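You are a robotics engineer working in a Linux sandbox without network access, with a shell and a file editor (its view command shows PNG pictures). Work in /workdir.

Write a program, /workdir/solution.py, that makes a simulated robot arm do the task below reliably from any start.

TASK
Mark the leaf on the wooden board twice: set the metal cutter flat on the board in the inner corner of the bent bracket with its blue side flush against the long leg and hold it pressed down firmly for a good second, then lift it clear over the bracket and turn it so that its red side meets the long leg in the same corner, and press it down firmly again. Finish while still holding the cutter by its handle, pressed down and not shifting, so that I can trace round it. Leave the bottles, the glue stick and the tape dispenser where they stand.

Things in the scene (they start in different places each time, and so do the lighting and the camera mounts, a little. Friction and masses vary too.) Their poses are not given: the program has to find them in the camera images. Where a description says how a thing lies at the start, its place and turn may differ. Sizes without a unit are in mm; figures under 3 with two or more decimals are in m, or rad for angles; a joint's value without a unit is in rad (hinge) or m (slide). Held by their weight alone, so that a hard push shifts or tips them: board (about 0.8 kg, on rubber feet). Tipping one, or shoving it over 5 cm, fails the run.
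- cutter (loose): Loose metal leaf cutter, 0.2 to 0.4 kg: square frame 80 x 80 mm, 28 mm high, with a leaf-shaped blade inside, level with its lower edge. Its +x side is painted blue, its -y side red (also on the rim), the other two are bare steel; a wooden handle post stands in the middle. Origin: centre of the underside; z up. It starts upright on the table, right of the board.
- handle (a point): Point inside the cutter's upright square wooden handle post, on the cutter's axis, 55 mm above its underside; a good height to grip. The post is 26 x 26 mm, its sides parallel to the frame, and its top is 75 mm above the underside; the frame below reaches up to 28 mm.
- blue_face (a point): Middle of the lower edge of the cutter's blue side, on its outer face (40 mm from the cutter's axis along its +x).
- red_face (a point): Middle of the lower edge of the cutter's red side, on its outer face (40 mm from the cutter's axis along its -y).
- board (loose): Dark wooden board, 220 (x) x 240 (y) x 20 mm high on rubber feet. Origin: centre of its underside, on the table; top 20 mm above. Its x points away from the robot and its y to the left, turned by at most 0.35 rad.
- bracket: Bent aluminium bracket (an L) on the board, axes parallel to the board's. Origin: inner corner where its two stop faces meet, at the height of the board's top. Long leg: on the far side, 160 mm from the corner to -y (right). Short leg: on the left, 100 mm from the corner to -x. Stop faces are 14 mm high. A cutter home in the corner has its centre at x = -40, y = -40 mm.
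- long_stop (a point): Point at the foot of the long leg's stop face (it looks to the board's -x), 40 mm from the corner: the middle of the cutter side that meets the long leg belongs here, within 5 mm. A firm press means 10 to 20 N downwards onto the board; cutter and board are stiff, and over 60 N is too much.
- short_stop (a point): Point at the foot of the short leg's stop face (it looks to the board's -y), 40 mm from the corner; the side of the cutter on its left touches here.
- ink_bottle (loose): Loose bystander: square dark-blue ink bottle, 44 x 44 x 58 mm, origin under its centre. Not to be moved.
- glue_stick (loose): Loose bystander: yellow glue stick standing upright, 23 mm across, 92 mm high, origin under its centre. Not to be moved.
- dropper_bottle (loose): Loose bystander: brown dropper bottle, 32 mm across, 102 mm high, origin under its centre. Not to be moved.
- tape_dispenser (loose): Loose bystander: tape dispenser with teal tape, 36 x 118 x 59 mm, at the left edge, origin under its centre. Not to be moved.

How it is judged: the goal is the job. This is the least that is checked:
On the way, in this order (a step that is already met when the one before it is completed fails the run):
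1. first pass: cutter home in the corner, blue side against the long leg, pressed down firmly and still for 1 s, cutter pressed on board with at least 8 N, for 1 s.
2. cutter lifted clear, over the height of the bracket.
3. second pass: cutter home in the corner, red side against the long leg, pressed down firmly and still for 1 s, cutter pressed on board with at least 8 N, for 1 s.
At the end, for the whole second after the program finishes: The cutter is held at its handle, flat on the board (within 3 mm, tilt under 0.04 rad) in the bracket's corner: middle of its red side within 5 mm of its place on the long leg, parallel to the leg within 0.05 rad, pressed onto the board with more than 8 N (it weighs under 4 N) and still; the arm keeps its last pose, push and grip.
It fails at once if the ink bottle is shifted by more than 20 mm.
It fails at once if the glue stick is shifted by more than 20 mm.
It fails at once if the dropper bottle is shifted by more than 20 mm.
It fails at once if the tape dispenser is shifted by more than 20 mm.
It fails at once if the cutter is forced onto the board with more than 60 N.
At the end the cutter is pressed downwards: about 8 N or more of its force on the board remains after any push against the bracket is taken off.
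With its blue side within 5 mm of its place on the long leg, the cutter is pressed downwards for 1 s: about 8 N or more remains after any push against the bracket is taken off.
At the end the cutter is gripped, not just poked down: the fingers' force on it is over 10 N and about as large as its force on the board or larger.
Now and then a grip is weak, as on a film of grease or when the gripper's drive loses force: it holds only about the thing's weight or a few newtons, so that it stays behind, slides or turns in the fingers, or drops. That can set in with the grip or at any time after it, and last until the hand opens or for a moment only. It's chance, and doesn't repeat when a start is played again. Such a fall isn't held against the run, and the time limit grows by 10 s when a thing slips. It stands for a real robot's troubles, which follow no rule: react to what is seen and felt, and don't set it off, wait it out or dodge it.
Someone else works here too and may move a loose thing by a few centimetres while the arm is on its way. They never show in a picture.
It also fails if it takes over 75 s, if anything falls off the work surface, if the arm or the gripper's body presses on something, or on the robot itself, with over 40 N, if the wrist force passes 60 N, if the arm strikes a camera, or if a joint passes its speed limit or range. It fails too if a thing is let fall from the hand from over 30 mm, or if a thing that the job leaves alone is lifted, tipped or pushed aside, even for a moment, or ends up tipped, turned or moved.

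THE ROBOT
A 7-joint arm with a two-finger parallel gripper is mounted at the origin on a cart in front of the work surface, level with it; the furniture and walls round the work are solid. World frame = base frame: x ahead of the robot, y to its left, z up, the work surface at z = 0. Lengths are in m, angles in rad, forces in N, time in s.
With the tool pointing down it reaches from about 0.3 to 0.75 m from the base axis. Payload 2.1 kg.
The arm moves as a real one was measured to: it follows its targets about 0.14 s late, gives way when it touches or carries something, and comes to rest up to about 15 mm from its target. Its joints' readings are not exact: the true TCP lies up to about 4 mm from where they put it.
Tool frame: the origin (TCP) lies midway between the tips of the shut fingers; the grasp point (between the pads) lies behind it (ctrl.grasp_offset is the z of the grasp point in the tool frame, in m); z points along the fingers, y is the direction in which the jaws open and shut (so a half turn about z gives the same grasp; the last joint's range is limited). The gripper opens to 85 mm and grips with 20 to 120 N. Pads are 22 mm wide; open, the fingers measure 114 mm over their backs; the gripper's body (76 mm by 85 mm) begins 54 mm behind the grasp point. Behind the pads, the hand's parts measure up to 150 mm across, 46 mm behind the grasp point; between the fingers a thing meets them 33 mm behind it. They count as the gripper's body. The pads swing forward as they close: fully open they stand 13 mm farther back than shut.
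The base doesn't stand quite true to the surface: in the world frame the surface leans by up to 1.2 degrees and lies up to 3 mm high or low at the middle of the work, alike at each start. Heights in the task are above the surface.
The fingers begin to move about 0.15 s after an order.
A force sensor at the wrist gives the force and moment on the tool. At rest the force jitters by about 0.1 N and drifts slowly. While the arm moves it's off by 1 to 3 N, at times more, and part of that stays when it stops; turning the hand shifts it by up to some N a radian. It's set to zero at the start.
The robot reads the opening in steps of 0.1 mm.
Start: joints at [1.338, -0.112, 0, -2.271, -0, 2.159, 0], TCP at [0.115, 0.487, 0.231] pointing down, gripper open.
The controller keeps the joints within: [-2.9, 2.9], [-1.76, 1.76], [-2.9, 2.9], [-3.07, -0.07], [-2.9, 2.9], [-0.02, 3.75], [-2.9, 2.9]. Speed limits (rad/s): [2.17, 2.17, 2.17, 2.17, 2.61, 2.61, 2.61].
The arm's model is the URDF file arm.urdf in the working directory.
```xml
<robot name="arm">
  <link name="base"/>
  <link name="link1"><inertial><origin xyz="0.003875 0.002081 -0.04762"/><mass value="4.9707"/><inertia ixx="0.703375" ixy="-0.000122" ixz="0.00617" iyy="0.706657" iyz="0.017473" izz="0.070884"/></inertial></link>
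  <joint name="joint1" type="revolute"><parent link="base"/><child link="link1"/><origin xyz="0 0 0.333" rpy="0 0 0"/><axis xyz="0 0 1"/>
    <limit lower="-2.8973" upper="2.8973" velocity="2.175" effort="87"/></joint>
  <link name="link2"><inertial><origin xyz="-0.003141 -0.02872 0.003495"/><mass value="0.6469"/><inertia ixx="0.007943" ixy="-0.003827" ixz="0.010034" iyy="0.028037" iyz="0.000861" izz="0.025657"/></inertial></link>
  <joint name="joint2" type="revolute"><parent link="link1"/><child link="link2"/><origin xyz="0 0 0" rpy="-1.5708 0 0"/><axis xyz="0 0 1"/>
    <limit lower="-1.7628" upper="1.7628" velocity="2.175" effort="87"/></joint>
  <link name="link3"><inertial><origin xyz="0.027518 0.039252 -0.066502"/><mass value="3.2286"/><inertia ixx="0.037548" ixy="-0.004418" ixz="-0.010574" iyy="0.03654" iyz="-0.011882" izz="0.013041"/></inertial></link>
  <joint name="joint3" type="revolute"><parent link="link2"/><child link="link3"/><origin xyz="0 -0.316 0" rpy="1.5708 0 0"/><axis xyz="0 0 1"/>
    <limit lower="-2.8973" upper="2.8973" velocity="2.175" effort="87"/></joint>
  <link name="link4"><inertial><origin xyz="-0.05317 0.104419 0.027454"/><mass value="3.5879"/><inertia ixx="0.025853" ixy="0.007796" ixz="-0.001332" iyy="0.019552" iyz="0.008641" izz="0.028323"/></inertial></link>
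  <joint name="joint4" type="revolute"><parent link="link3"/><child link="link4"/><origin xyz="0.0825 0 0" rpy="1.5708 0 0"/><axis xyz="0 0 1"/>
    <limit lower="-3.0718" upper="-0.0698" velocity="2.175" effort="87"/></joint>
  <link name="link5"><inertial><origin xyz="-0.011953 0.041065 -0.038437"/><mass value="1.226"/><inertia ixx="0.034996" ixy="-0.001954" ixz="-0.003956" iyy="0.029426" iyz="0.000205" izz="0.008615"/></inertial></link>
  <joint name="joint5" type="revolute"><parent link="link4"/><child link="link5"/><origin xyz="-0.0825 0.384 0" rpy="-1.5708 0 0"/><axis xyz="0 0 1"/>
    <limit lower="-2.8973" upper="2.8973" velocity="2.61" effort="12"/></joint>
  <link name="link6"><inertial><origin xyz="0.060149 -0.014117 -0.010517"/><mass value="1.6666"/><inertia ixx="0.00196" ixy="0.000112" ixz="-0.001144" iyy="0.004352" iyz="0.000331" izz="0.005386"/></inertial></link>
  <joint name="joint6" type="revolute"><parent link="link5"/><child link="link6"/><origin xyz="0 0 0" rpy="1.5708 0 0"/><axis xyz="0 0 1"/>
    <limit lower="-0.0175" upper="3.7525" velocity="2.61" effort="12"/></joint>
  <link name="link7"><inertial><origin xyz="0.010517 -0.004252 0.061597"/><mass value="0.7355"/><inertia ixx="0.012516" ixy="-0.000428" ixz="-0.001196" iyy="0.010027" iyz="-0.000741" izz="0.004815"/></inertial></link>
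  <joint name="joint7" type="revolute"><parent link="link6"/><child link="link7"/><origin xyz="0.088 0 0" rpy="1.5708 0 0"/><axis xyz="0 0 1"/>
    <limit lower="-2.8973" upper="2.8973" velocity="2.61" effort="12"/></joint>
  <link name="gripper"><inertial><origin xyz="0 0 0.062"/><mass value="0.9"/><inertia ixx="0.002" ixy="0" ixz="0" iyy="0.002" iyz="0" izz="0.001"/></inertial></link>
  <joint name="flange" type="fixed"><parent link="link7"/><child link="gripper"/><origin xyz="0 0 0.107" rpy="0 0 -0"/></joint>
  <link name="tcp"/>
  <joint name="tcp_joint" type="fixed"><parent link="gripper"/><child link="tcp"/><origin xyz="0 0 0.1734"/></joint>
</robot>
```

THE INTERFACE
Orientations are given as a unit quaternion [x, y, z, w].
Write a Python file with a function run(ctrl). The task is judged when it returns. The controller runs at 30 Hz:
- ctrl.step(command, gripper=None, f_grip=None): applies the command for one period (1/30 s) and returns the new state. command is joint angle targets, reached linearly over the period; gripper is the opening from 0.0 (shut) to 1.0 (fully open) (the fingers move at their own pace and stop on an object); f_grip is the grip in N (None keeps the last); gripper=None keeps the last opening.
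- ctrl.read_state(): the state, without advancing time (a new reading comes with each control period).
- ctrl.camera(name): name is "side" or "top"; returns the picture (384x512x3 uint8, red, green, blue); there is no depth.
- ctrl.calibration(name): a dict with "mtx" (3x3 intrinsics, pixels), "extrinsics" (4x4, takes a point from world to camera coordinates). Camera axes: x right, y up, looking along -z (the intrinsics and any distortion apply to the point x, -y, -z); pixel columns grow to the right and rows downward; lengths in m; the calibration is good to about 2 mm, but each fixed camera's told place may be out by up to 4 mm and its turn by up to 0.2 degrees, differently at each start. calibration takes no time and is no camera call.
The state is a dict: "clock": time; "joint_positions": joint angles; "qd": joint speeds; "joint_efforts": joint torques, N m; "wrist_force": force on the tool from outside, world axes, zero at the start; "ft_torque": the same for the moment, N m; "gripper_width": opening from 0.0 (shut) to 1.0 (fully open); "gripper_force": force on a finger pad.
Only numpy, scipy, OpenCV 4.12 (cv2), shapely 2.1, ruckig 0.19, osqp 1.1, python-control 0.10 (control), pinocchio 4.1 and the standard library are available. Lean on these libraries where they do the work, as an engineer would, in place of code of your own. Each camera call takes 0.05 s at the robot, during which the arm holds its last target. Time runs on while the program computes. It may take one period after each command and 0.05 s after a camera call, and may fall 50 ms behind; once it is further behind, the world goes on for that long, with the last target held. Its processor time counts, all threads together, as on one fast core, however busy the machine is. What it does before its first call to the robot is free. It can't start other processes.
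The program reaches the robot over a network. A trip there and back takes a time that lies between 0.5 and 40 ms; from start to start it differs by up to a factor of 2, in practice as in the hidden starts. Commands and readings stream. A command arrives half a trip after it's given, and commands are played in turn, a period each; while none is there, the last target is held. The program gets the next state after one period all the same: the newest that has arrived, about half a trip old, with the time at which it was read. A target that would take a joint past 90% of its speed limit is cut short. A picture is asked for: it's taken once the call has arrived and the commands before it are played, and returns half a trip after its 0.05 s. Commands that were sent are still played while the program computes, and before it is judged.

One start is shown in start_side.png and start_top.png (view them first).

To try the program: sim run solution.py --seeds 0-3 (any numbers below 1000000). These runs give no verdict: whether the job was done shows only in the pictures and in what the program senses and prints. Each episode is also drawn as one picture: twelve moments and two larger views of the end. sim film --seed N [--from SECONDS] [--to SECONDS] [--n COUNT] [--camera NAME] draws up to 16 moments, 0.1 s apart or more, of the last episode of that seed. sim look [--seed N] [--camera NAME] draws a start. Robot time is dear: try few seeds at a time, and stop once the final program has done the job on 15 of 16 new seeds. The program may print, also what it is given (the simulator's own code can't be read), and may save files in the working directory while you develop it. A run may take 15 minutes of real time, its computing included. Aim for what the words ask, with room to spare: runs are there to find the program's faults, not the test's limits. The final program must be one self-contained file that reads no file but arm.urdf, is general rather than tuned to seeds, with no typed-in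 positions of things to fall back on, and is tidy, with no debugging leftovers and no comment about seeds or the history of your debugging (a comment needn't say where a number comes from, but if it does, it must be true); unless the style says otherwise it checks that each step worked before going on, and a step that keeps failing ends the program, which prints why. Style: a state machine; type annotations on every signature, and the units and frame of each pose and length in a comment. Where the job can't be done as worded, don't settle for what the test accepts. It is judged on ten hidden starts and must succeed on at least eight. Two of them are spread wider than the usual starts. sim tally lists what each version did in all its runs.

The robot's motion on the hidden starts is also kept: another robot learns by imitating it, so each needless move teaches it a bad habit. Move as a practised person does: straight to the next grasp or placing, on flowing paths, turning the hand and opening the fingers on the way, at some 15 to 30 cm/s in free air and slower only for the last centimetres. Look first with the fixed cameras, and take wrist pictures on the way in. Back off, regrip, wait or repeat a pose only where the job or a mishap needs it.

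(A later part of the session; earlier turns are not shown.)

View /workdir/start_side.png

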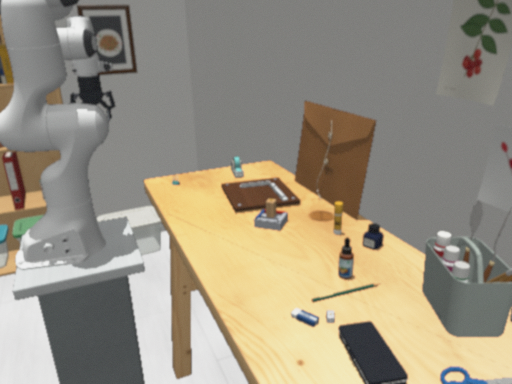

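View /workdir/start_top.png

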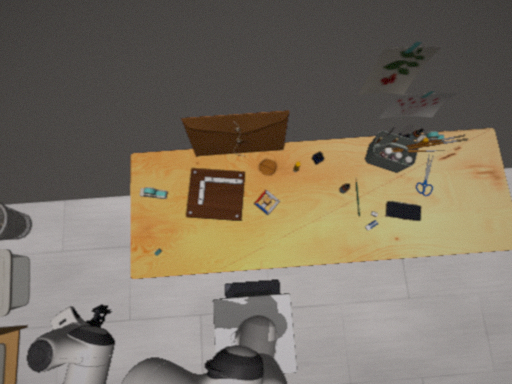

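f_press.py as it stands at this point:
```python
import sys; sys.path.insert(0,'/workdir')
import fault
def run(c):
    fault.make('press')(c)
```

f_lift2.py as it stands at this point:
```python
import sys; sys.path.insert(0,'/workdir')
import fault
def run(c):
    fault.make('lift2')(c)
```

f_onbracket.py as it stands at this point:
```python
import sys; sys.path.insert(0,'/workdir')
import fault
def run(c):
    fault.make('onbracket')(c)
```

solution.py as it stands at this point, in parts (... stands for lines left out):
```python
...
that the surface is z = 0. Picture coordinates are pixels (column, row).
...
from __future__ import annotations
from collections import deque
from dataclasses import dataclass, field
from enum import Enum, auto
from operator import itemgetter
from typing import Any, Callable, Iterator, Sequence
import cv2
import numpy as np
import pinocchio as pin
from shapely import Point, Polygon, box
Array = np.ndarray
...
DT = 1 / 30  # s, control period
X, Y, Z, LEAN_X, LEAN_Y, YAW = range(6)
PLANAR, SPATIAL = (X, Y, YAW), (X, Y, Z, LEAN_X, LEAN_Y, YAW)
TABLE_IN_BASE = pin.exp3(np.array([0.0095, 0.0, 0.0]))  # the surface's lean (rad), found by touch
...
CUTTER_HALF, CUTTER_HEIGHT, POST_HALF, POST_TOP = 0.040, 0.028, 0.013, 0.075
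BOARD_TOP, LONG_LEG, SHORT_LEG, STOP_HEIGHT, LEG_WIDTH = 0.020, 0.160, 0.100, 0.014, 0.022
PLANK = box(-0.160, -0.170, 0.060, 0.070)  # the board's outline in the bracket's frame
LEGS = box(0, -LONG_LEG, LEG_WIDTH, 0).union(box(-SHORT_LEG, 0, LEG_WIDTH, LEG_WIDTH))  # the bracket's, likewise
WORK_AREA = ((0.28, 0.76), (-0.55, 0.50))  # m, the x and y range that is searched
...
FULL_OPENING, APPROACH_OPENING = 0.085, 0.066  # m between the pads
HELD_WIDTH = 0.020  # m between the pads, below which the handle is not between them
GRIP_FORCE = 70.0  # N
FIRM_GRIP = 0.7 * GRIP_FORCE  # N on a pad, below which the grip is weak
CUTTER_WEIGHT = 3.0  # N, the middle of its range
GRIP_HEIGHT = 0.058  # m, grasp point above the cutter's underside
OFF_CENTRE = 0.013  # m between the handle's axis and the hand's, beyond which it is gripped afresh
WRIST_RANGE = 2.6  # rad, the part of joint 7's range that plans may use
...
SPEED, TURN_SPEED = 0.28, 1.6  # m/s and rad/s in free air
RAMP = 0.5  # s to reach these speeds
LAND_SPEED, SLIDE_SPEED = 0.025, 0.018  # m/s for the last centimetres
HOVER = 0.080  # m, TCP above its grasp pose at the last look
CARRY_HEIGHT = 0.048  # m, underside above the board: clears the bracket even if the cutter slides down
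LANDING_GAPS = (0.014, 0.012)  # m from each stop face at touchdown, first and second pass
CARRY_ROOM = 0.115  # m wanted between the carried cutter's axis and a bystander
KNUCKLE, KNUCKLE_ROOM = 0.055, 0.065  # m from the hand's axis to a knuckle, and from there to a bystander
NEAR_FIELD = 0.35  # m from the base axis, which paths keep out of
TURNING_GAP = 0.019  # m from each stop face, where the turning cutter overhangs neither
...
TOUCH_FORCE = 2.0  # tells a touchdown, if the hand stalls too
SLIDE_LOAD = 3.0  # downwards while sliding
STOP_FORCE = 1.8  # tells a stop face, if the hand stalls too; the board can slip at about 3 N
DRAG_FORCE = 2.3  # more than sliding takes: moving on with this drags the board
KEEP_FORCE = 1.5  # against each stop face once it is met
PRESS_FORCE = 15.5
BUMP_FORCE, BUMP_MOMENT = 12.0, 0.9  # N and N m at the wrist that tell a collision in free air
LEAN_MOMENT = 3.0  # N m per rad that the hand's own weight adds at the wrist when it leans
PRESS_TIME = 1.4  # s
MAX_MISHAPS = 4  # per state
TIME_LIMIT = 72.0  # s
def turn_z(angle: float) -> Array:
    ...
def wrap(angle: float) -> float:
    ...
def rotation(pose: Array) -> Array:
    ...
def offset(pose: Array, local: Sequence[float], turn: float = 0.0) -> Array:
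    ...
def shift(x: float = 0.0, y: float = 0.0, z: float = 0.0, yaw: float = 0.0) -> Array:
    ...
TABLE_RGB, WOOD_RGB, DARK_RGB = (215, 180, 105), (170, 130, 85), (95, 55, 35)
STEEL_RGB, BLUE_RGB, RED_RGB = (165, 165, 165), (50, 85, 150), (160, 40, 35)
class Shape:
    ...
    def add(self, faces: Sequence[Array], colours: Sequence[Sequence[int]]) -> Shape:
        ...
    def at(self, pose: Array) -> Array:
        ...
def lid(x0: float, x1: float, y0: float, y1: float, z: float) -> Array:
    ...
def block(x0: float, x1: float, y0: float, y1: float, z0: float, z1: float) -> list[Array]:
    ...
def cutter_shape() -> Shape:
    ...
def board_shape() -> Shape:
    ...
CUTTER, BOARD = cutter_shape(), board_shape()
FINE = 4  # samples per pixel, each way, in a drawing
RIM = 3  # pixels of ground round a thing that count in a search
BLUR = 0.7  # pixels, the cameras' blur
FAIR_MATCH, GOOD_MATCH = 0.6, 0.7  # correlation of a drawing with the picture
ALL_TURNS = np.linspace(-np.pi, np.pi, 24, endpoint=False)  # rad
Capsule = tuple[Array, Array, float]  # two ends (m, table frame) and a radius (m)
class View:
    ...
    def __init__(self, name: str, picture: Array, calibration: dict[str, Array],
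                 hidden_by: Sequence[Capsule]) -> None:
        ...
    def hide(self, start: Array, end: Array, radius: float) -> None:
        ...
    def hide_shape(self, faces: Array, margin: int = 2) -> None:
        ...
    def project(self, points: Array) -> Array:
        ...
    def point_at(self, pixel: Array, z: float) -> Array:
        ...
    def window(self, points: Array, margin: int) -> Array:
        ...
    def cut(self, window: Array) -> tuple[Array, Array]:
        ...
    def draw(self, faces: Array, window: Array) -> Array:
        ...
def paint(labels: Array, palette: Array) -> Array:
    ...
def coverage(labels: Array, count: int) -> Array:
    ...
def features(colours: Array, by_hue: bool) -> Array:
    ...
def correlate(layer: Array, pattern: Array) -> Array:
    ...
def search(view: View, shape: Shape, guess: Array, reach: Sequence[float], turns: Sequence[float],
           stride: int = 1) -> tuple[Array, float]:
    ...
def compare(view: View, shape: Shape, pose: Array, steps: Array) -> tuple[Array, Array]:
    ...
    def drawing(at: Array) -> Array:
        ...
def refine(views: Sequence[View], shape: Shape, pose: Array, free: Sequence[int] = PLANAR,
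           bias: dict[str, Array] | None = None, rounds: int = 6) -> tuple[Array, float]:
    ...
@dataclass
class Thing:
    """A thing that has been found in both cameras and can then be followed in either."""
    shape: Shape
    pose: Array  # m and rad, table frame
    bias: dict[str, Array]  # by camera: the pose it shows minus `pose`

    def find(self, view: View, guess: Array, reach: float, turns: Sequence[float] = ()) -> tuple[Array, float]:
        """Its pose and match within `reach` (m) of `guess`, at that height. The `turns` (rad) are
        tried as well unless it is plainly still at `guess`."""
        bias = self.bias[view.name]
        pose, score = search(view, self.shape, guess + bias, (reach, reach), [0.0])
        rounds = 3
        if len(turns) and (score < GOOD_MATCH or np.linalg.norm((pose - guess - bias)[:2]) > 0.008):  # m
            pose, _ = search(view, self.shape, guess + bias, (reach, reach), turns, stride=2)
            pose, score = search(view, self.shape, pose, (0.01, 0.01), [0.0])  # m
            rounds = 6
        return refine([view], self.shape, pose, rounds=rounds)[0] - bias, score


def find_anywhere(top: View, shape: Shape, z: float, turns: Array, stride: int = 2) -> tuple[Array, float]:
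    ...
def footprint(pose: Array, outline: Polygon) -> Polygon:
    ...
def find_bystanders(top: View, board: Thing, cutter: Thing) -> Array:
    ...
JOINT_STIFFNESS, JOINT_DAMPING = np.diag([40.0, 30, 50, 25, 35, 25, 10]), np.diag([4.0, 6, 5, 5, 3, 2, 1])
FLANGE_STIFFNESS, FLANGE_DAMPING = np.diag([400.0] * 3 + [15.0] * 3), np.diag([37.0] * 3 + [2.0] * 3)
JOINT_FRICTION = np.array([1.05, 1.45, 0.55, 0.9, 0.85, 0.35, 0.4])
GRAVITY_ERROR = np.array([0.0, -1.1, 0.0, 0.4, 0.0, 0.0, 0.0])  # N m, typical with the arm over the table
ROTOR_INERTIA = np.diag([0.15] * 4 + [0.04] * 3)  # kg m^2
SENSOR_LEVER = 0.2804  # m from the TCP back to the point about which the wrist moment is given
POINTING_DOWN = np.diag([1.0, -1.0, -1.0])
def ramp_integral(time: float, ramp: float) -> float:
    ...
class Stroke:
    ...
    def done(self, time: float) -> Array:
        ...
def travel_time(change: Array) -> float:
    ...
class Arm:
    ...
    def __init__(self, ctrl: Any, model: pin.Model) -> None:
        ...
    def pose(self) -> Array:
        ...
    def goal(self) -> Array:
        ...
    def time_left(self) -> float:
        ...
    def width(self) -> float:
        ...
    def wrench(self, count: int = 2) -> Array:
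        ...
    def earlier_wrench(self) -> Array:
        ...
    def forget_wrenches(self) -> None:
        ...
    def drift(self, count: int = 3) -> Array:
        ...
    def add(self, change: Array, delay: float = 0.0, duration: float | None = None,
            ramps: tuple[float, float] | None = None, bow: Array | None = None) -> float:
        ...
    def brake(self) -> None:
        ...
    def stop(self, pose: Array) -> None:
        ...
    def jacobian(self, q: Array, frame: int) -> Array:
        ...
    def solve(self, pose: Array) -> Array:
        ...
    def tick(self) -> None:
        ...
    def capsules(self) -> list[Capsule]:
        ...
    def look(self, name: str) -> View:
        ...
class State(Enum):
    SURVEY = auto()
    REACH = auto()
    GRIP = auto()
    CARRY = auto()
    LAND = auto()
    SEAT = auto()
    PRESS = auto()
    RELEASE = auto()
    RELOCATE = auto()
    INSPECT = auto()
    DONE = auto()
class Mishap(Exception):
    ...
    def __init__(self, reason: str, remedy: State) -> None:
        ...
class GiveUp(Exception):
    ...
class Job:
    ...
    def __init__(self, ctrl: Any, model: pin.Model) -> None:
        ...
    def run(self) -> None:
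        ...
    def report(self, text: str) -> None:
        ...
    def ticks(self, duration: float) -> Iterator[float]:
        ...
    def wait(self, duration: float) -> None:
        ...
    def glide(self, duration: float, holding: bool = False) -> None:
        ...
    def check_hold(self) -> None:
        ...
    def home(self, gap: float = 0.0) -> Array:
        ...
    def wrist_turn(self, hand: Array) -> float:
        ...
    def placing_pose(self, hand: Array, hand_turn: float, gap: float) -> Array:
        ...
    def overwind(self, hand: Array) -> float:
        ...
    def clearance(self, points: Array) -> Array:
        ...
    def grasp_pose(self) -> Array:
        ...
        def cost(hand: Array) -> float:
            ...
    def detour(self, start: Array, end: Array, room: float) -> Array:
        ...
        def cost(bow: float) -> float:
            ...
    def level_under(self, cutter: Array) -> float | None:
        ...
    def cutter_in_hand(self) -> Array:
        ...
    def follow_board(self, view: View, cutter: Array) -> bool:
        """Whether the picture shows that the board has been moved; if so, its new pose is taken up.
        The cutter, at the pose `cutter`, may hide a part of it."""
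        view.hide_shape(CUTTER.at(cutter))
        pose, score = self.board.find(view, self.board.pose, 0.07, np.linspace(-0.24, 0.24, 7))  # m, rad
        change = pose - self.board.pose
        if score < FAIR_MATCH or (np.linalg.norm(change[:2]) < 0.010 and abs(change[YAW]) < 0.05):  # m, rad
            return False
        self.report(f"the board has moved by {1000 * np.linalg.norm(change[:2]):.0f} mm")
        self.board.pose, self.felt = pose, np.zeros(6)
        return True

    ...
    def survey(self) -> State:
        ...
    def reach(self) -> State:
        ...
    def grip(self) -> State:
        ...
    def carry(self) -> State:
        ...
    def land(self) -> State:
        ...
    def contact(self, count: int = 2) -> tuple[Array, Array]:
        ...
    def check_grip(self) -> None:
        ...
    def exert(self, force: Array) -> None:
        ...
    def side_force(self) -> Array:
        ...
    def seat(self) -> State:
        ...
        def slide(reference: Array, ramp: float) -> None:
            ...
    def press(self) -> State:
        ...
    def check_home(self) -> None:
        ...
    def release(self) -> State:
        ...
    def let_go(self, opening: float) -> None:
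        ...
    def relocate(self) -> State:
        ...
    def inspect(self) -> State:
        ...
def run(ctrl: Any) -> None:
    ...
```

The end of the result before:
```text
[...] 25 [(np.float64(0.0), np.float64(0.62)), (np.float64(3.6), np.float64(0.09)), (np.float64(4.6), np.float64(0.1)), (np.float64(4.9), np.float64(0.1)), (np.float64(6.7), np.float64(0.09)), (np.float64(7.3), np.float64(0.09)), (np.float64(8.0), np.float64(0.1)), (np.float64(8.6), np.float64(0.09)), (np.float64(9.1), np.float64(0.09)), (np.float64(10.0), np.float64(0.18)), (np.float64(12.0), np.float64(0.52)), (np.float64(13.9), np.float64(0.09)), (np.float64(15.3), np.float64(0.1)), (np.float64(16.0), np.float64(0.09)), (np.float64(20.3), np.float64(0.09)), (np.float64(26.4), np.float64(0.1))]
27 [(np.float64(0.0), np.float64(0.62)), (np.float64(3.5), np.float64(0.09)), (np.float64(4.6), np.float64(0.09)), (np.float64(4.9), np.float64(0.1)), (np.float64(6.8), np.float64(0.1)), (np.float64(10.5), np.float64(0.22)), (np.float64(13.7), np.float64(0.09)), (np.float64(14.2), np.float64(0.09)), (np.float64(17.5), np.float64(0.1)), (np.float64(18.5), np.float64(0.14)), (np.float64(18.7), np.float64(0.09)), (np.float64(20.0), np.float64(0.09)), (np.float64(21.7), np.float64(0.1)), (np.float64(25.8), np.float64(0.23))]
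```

```bash
cd /workdir; python - <<'E'
s=open('solution.py').read()
def R(a,b):
    global s
    assert s.count(a)==1,a
    s=s.replace(a,b)
R('''turns: Sequence[float] = ()) -> tuple[Array, float]:
        """Its pose and match within `reach` (m) of `guess`, at that height. The `turns` (rad) are
        tried as well unless it is plainly still at `guess`."""''','''turns: Sequence[float] = (),
             plain: float = GOOD_MATCH) -> tuple[Array, float]:
        """Its pose and match within `reach` (m) of `guess`, at that height. The `turns` (rad) are
        tried as well unless it is still at `guess` with a match of `plain` or better."""''')
R("(score < GOOD_MATCH or np.linalg.norm((pose - guess","(score < plain or np.linalg.norm((pose - guess")
R("np.linspace(-0.24, 0.24, 7))  # m, rad","np.linspace(-0.24, 0.24, 7), FAIR_MATCH)  # m, rad")
open('solution.py','w').write(s)
E
awk 'length>120{print FILENAME": "FNR}' solution.py; sim run solution.py --seeds 2000-2015 | grep -v drawn
```

```text
seed 2000: ran (19.09 s, 0.82 s of it while the program computed)
  peaks (forces smoothed over 0.04 s; joint_speed as a share of its limit): {'wrist_N': 13.84, 'joint_speed': 0.63}; upsets: ['cutter was moved 18 mm at 3.3 s']
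  printed:
      4.1 s  the cutter has moved by 16 mm
     11.3 s  pass 1 held at 16.3 N; the corner was felt -4, +0 mm from where it was seen
     17.8 s  pass 2 held at 14.6 N; the corner was felt -2, -1 mm from where it was seen
seed 2001: ran (20.02 s, 0.9 s of it while the program computed)
  peaks (forces smoothed over 0.04 s; joint_speed as a share of its limit): {'wrist_N': 13.41, 'joint_speed': 0.63}
  printed:
     12.3 s  pass 1 held at 15.8 N; the corner was felt -4, -1 mm from where it was seen
     18.7 s  pass 2 held at 14.7 N; the corner was felt -4, -1 mm from where it was seen
seed 2002: ran (18.99 s, 0.9 s of it while the program computed)
  peaks (forces smoothed over 0.04 s; joint_speed as a share of its limit): {'wrist_N': 12.58, 'joint_speed': 0.61}
  printed:
     12.1 s  pass 1 held at 14.8 N; the corner was felt +1, -1 mm from where it was seen
     17.7 s  pass 2 held at 14.7 N; the corner was felt -3, -3 mm from where it was seen
seed 2003: ran (19.43 s, 1.06 s of it while the program computed)
  peaks (forces smoothed over 0.04 s; joint_speed as a share of its limit): {'wrist_N': 13.55, 'joint_speed': 0.61}
  printed:
     11.7 s  pass 1 held at 14.9 N; the corner was felt +0, +5 mm from where it was seen
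     18.1 s  pass 2 held at 14.6 N; the corner was felt +0, +5 mm from where it was seen
seed 2004: ran (19.37 s, 0.65 s of it while the program computed)
  peaks (forces smoothed over 0.04 s; joint_speed as a share of its limit): {'wrist_N': 13.03, 'joint_speed': 0.62}; upsets: ['cutter was moved 35 mm at 3.2 s']
  printed:
      3.9 s  the cutter has moved by 35 mm
     12.2 s  pass 1 held at 14.8 N; the corner was felt +0, +3 mm from where it was seen
     18.1 s  pass 2 held at 15.2 N; the corner was felt -1, +4 mm from where it was seen
seed 2005: ran (18.07 s, 0.63 s of it while the program computed)
  peaks (forces smoothed over 0.04 s; joint_speed as a share of its limit): {'wrist_N': 13.4, 'joint_speed': 0.63}; upsets: ['cutter was moved 27 mm at 2.9 s']
  printed:
      3.4 s  the cutter has moved by 28 mm
     11.1 s  pass 1 held at 14.8 N; the corner was felt -1, +0 mm from where it was seen
     16.8 s  pass 2 held at 13.8 N; the corner was felt -1, -0 mm from where it was seen
seed 2006: ran (18.45 s, 0.63 s of it while the program computed)
  peaks (forces smoothed over 0.04 s; joint_speed as a share of its limit): {'wrist_N': 12.36, 'joint_speed': 0.64}; upsets: ['cutter was moved 24 mm at 2.9 s']
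  printed:
      3.6 s  the cutter has moved by 25 mm
     11.1 s  pass 1 held at 14.8 N; the corner was felt -9, -4 mm from where it was seen
     17.1 s  pass 2 held at 13.9 N; the corner was felt -1, +2 mm from where it was seen
seed 2007: ran (18.76 s, 0.64 s of it while the program computed)
  peaks (forces smoothed over 0.04 s; joint_speed as a share of its limit): {'wrist_N': 14.39, 'joint_speed': 0.63}; upsets: ['cutter was moved 34 mm at 2.9 s']
  printed:
      3.6 s  the cutter has moved by 33 mm
     11.2 s  pass 1 held at 14.3 N; the corner was felt -2, +2 mm from where it was seen
     17.4 s  pass 2 held at 16.9 N; the corner was felt -4, +5 mm from where it was seen
seed 2008: ran (20.32 s, 0.78 s of it while the program computed)
  peaks (forces smoothed over 0.04 s; joint_speed as a share of its limit): {'wrist_N': 13.01, 'joint_speed': 0.62}
  printed:
     12.8 s  pass 1 held at 15.3 N; the corner was felt +2, +9 mm from where it was seen
     19.0 s  pass 2 held at 14.9 N; the corner was felt -3, +6 mm from where it was seen
seed 2009: ran (18.87 s, 0.57 s of it while the program computed)
  peaks (forces smoothed over 0.04 s; joint_speed as a share of its limit): {'wrist_N': 12.52, 'joint_speed': 0.61}; upsets: ['cutter was moved 31 mm at 2.7 s']
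  printed:
      3.4 s  the cutter has moved by 31 mm
     11.2 s  pass 1 held at 14.8 N; the corner was felt -6, +0 mm from where it was seen
     17.6 s  pass 2 held at 15.0 N; the corner was felt -3, -3 mm from where it was seen
seed 2010: ran (19.49 s, 0.74 s of it while the program computed)
  peaks (forces smoothed over 0.04 s; joint_speed as a share of its limit): {'wrist_N': 12.7, 'joint_speed': 0.62}
  printed:
     12.1 s  pass 1 held at 14.8 N; the corner was felt -1, -1 mm from where it was seen
     18.2 s  pass 2 held at 14.4 N; the corner was felt +0, -3 mm from where it was seen
seed 2011: ran (18.82 s, 0.53 s of it while the program computed)
  peaks (forces smoothed over 0.04 s; joint_speed as a share of its limit): {'wrist_N': 14.12, 'joint_speed': 0.63}; upsets: ['cutter was moved 30 mm at 3.3 s']
  printed:
      3.8 s  the cutter has moved by 29 mm
     11.4 s  pass 1 held at 16.1 N; the corner was felt -0, +3 mm from where it was seen
     17.5 s  pass 2 held at 14.6 N; the corner was felt -0, +3 mm from where it was seen
seed 2012: ran (18.9 s, 0.97 s of it while the program computed)
  peaks (forces smoothed over 0.04 s; joint_speed as a share of its limit): {'wrist_N': 13.18, 'joint_speed': 0.63}
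  printed:
     11.3 s  pass 1 held at 14.2 N; the corner was felt -0, +3 mm from where it was seen
     17.6 s  pass 2 held at 14.6 N; the corner was felt +1, +1 mm from where it was seen
seed 2013: ran (19.75 s, 0.7 s of it while the program computed)
  peaks (forces smoothed over 0.04 s; joint_speed as a share of its limit): {'wrist_N': 14.02, 'joint_speed': 0.63}; upsets: ['cutter was moved 24 mm at 3.3 s']
  printed:
      4.0 s  the cutter has moved by 25 mm
     12.3 s  pass 1 held at 15.5 N; the corner was felt -2, +6 mm from where it was seen
     18.4 s  pass 2 held at 15.1 N; the corner was felt -3, +7 mm from where it was seen
seed 2014: ran (18.6 s, 0.51 s of it while the program computed)
  peaks (forces smoothed over 0.04 s; joint_speed as a share of its limit): {'wrist_N': 12.7, 'joint_speed': 0.66}; upsets: ['cutter was moved 28 mm at 2.8 s']
  printed:
      3.5 s  the cutter has moved by 28 mm
     11.7 s  pass 1 held at 14.7 N; the corner was felt +1, +9 mm from where it was seen
     17.3 s  pass 2 held at 14.4 N; the corner was felt -1, +8 mm from where it was seen
seed 2015: ran (20.71 s, 0.82 s of it while the program computed)
  peaks (forces smoothed over 0.04 s; joint_speed as a share of its limit): {'wrist_N': 13.23, 'joint_speed': 0.63}; upsets: ['cutter was moved 31 mm at 3.5 s']
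  printed:
      4.2 s  the cutter has moved by 31 mm
     13.4 s  pass 1 held at 14.7 N; the corner was felt -4, +3 mm from where it was seen
     19.4 s  pass 2 held at 14.8 N; the corner was felt -5, +0 mm from where it was seen
16 run
```

```bash
cd /workdir; python - <<'E'
import cv2,glob,numpy as np
P=[]
for s in range(2000,2016):
    im=cv2.imread(glob.glob(f'pics/film_*_{s}.png')[0])[675:,600:]
    g=im[190:300,190:380].astype(int);m=(g.sum(-1)<230)&(g[...,2]>g[...,0]+15);m[:,150:]=0;m[:25]=0
    y,x=np.argwhere(m).mean(0)+[190,190]
    c=cv2.resize(cv2.getRectSubPix(im,(130,100),(x+8,y-12)),None,fx=3,fy=3,interpolation=cv2.INTER_CUBIC)
    P.append((255*(c/255.)**.7).astype(np.uint8))
cv2.imwrite('s.png',np.vstack([np.hstack(P[i:i+4]) for i in range(0,16,4)]))
E
(sim run f_press.py --seeds 30; sim run f_lift2.py --seeds 31; sim run f_onbracket.py --seeds 32) | grep -v drawn; sim tally
```

View /workdir/s.png

```text
seed 30: ran (23.53 s, 0.48 s of it while the program computed)
  peaks (forces smoothed over 0.04 s; joint_speed as a share of its limit): {'wrist_N': 12.83, 'joint_speed': 0.62}
  printed:
    INJECT press 9.6917
     10.0 s  PRESS: the fingers are sliding down the handle
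     15.8 s  pass 1 held at 15.8 N; the corner was felt -0, +3 mm from where it was seen
     22.2 s  pass 2 held at 14.7 N; the corner was felt +1, +2 mm from where it was seen
    log 28
1 run
seed 31: ran (23.01 s, 0.54 s of it while the program computed)
  peaks (forces smoothed over 0.04 s; joint_speed as a share of its limit): {'wrist_N': 12.62, 'joint_speed': 0.64}; upsets: ['cutter was moved 18 mm at 3.3 s']
  printed:
      3.9 s  the cutter has moved by 18 mm
     11.8 s  pass 1 held at 14.7 N; the corner was felt -3, +2 mm from where it was seen
    INJECT lift2 11.7833
     12.9 s  CARRY: the cutter has slipped out of the hand
     21.7 s  pass 2 held at 14.4 N; the corner was felt -3, +5 mm from where it was seen
    log 29
1 run
seed 32: ran (29.3 s, 0.88 s of it while the program computed)
  peaks (forces smoothed over 0.04 s; joint_speed as a share of its limit): {'wrist_N': 12.47, 'joint_speed': 0.62}
  printed:
      7.8 s  LAND: set down on the bracket
      9.2 s  LAND: the cutter has slid down in the fingers
     21.8 s  pass 1 held at 14.7 N; the corner was felt -2, +0 mm from where it was seen
     28.0 s  pass 2 held at 14.7 N; the corner was felt -7, -4 mm from where it was seen
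    log 30
1 run
versions 1-1: 12 runs
version 2, exp1.py: 1 runs, on seeds 4; peak wrist force 22 N, highest fall 0 mm, largest shift of a thing to be left alone 0 mm
version 3, dev.py: 16 runs, on seeds 0-14; peak wrist force 18 N, highest fall 0 mm, largest shift of a thing to be left alone 0 mm
version 4, f_edge.py: 3 runs, on seeds 15,18; peak wrist force 13 N, highest fall 21 mm, largest shift of a thing to be left alone 0 mm
version 5, f_press.py: 2 runs, on seeds 16,30; peak wrist force 18 N, highest fall 0 mm, largest shift of a thing to be left alone 0 mm
version 6, f_lift2.py: 2 runs, on seeds 17,31; peak wrist force 19 N, highest fall 0 mm, largest shift of a thing to be left alone 0 mm
version 7, f_behind.py: 1 runs, on seeds 19; peak wrist force 12 N, highest fall 0 mm, largest shift of a thing to be left alone 0 mm
version 8, f_turn.py: 1 runs, on seeds 20; peak wrist force 13 N, highest fall 21 mm, largest shift of a thing to be left alone 0 mm
version 9, f_moment.py: 2 runs, on seeds 21; peak wrist force 17 N, highest fall 13 mm, largest shift of a thing to be left alone 2 mm
version 10, f_onbracket.py: 2 runs, on seeds 22,32; peak wrist force 12 N, highest fall 0 mm, largest shift of a thing to be left alone 0 mm
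version 11, f_press2.py: 1 runs, on seeds 23; peak wrist force 22 N, highest fall 0 mm, largest shift of a thing to be left alone 0 mm
version 12, solution.py: 8 runs, on seeds 1000-1007; peak wrist force 15 N, highest fall 0 mm, largest shift of a thing to be left alone 0 mm
version 13, solution.py as it stands: 16 runs, on seeds 2000-2015; peak wrist force 14 N, highest fall 0 mm, largest shift of a thing to be left alone 0 mm
```

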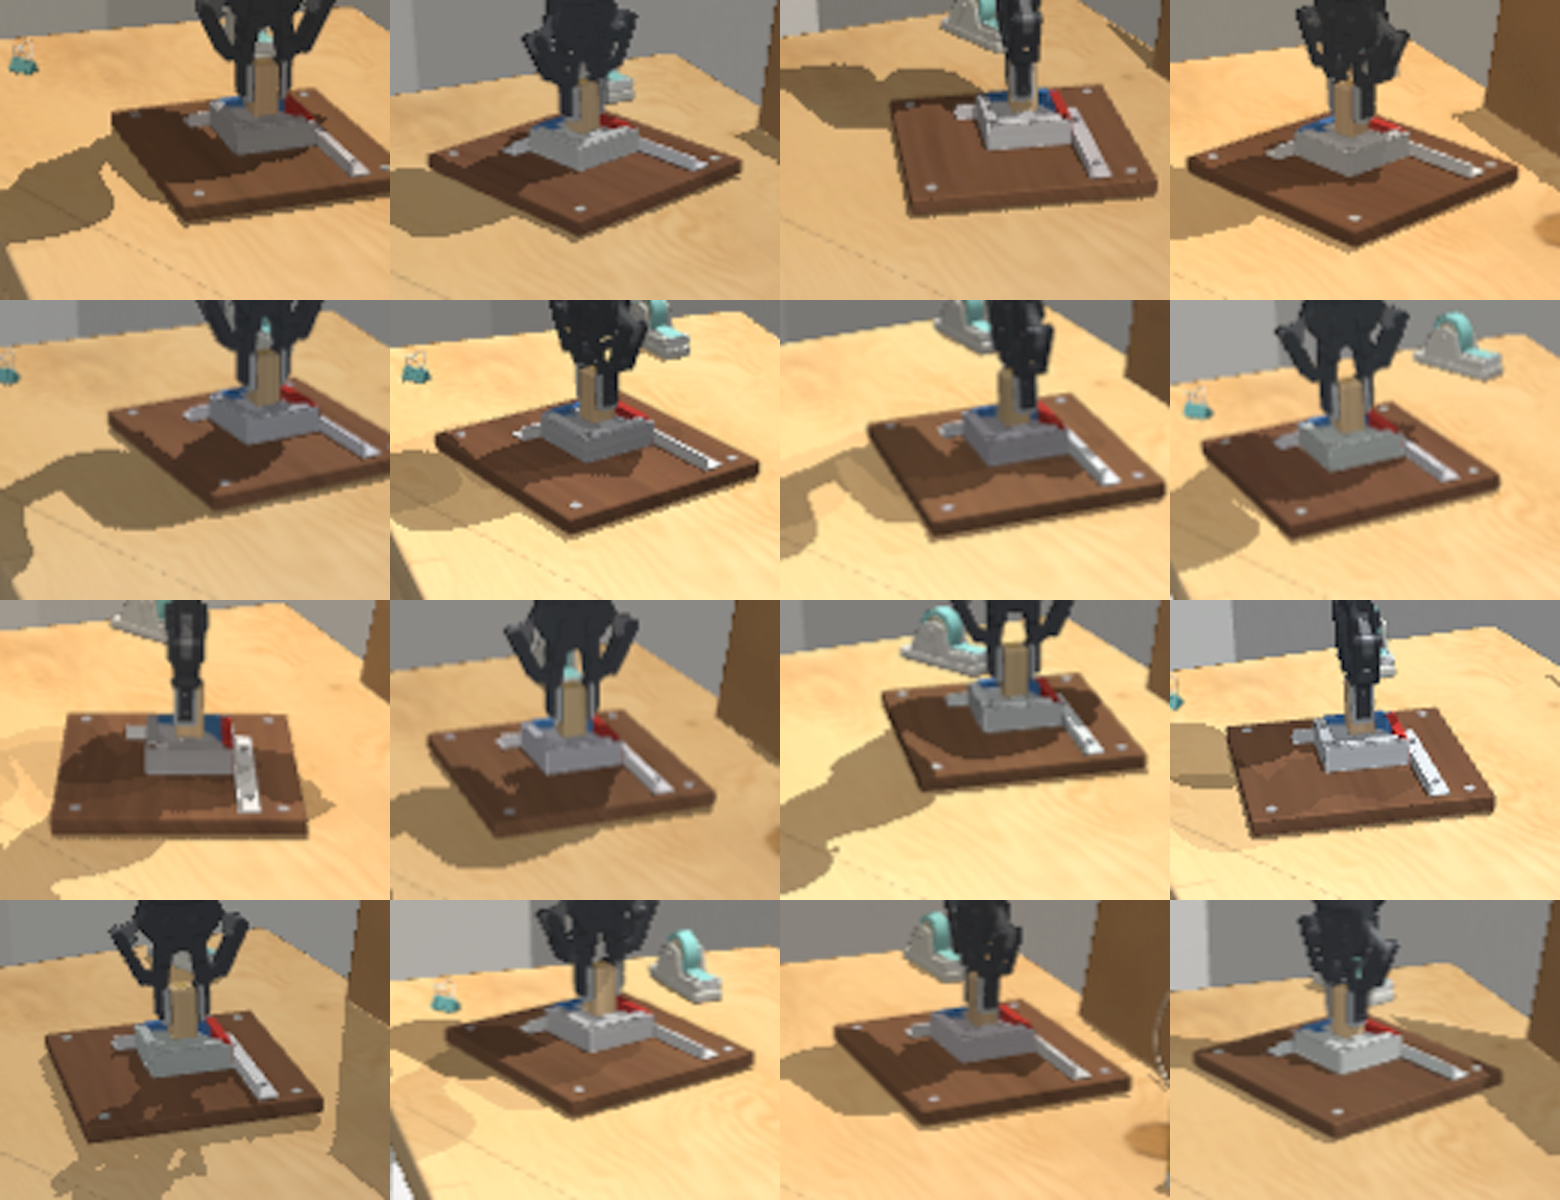

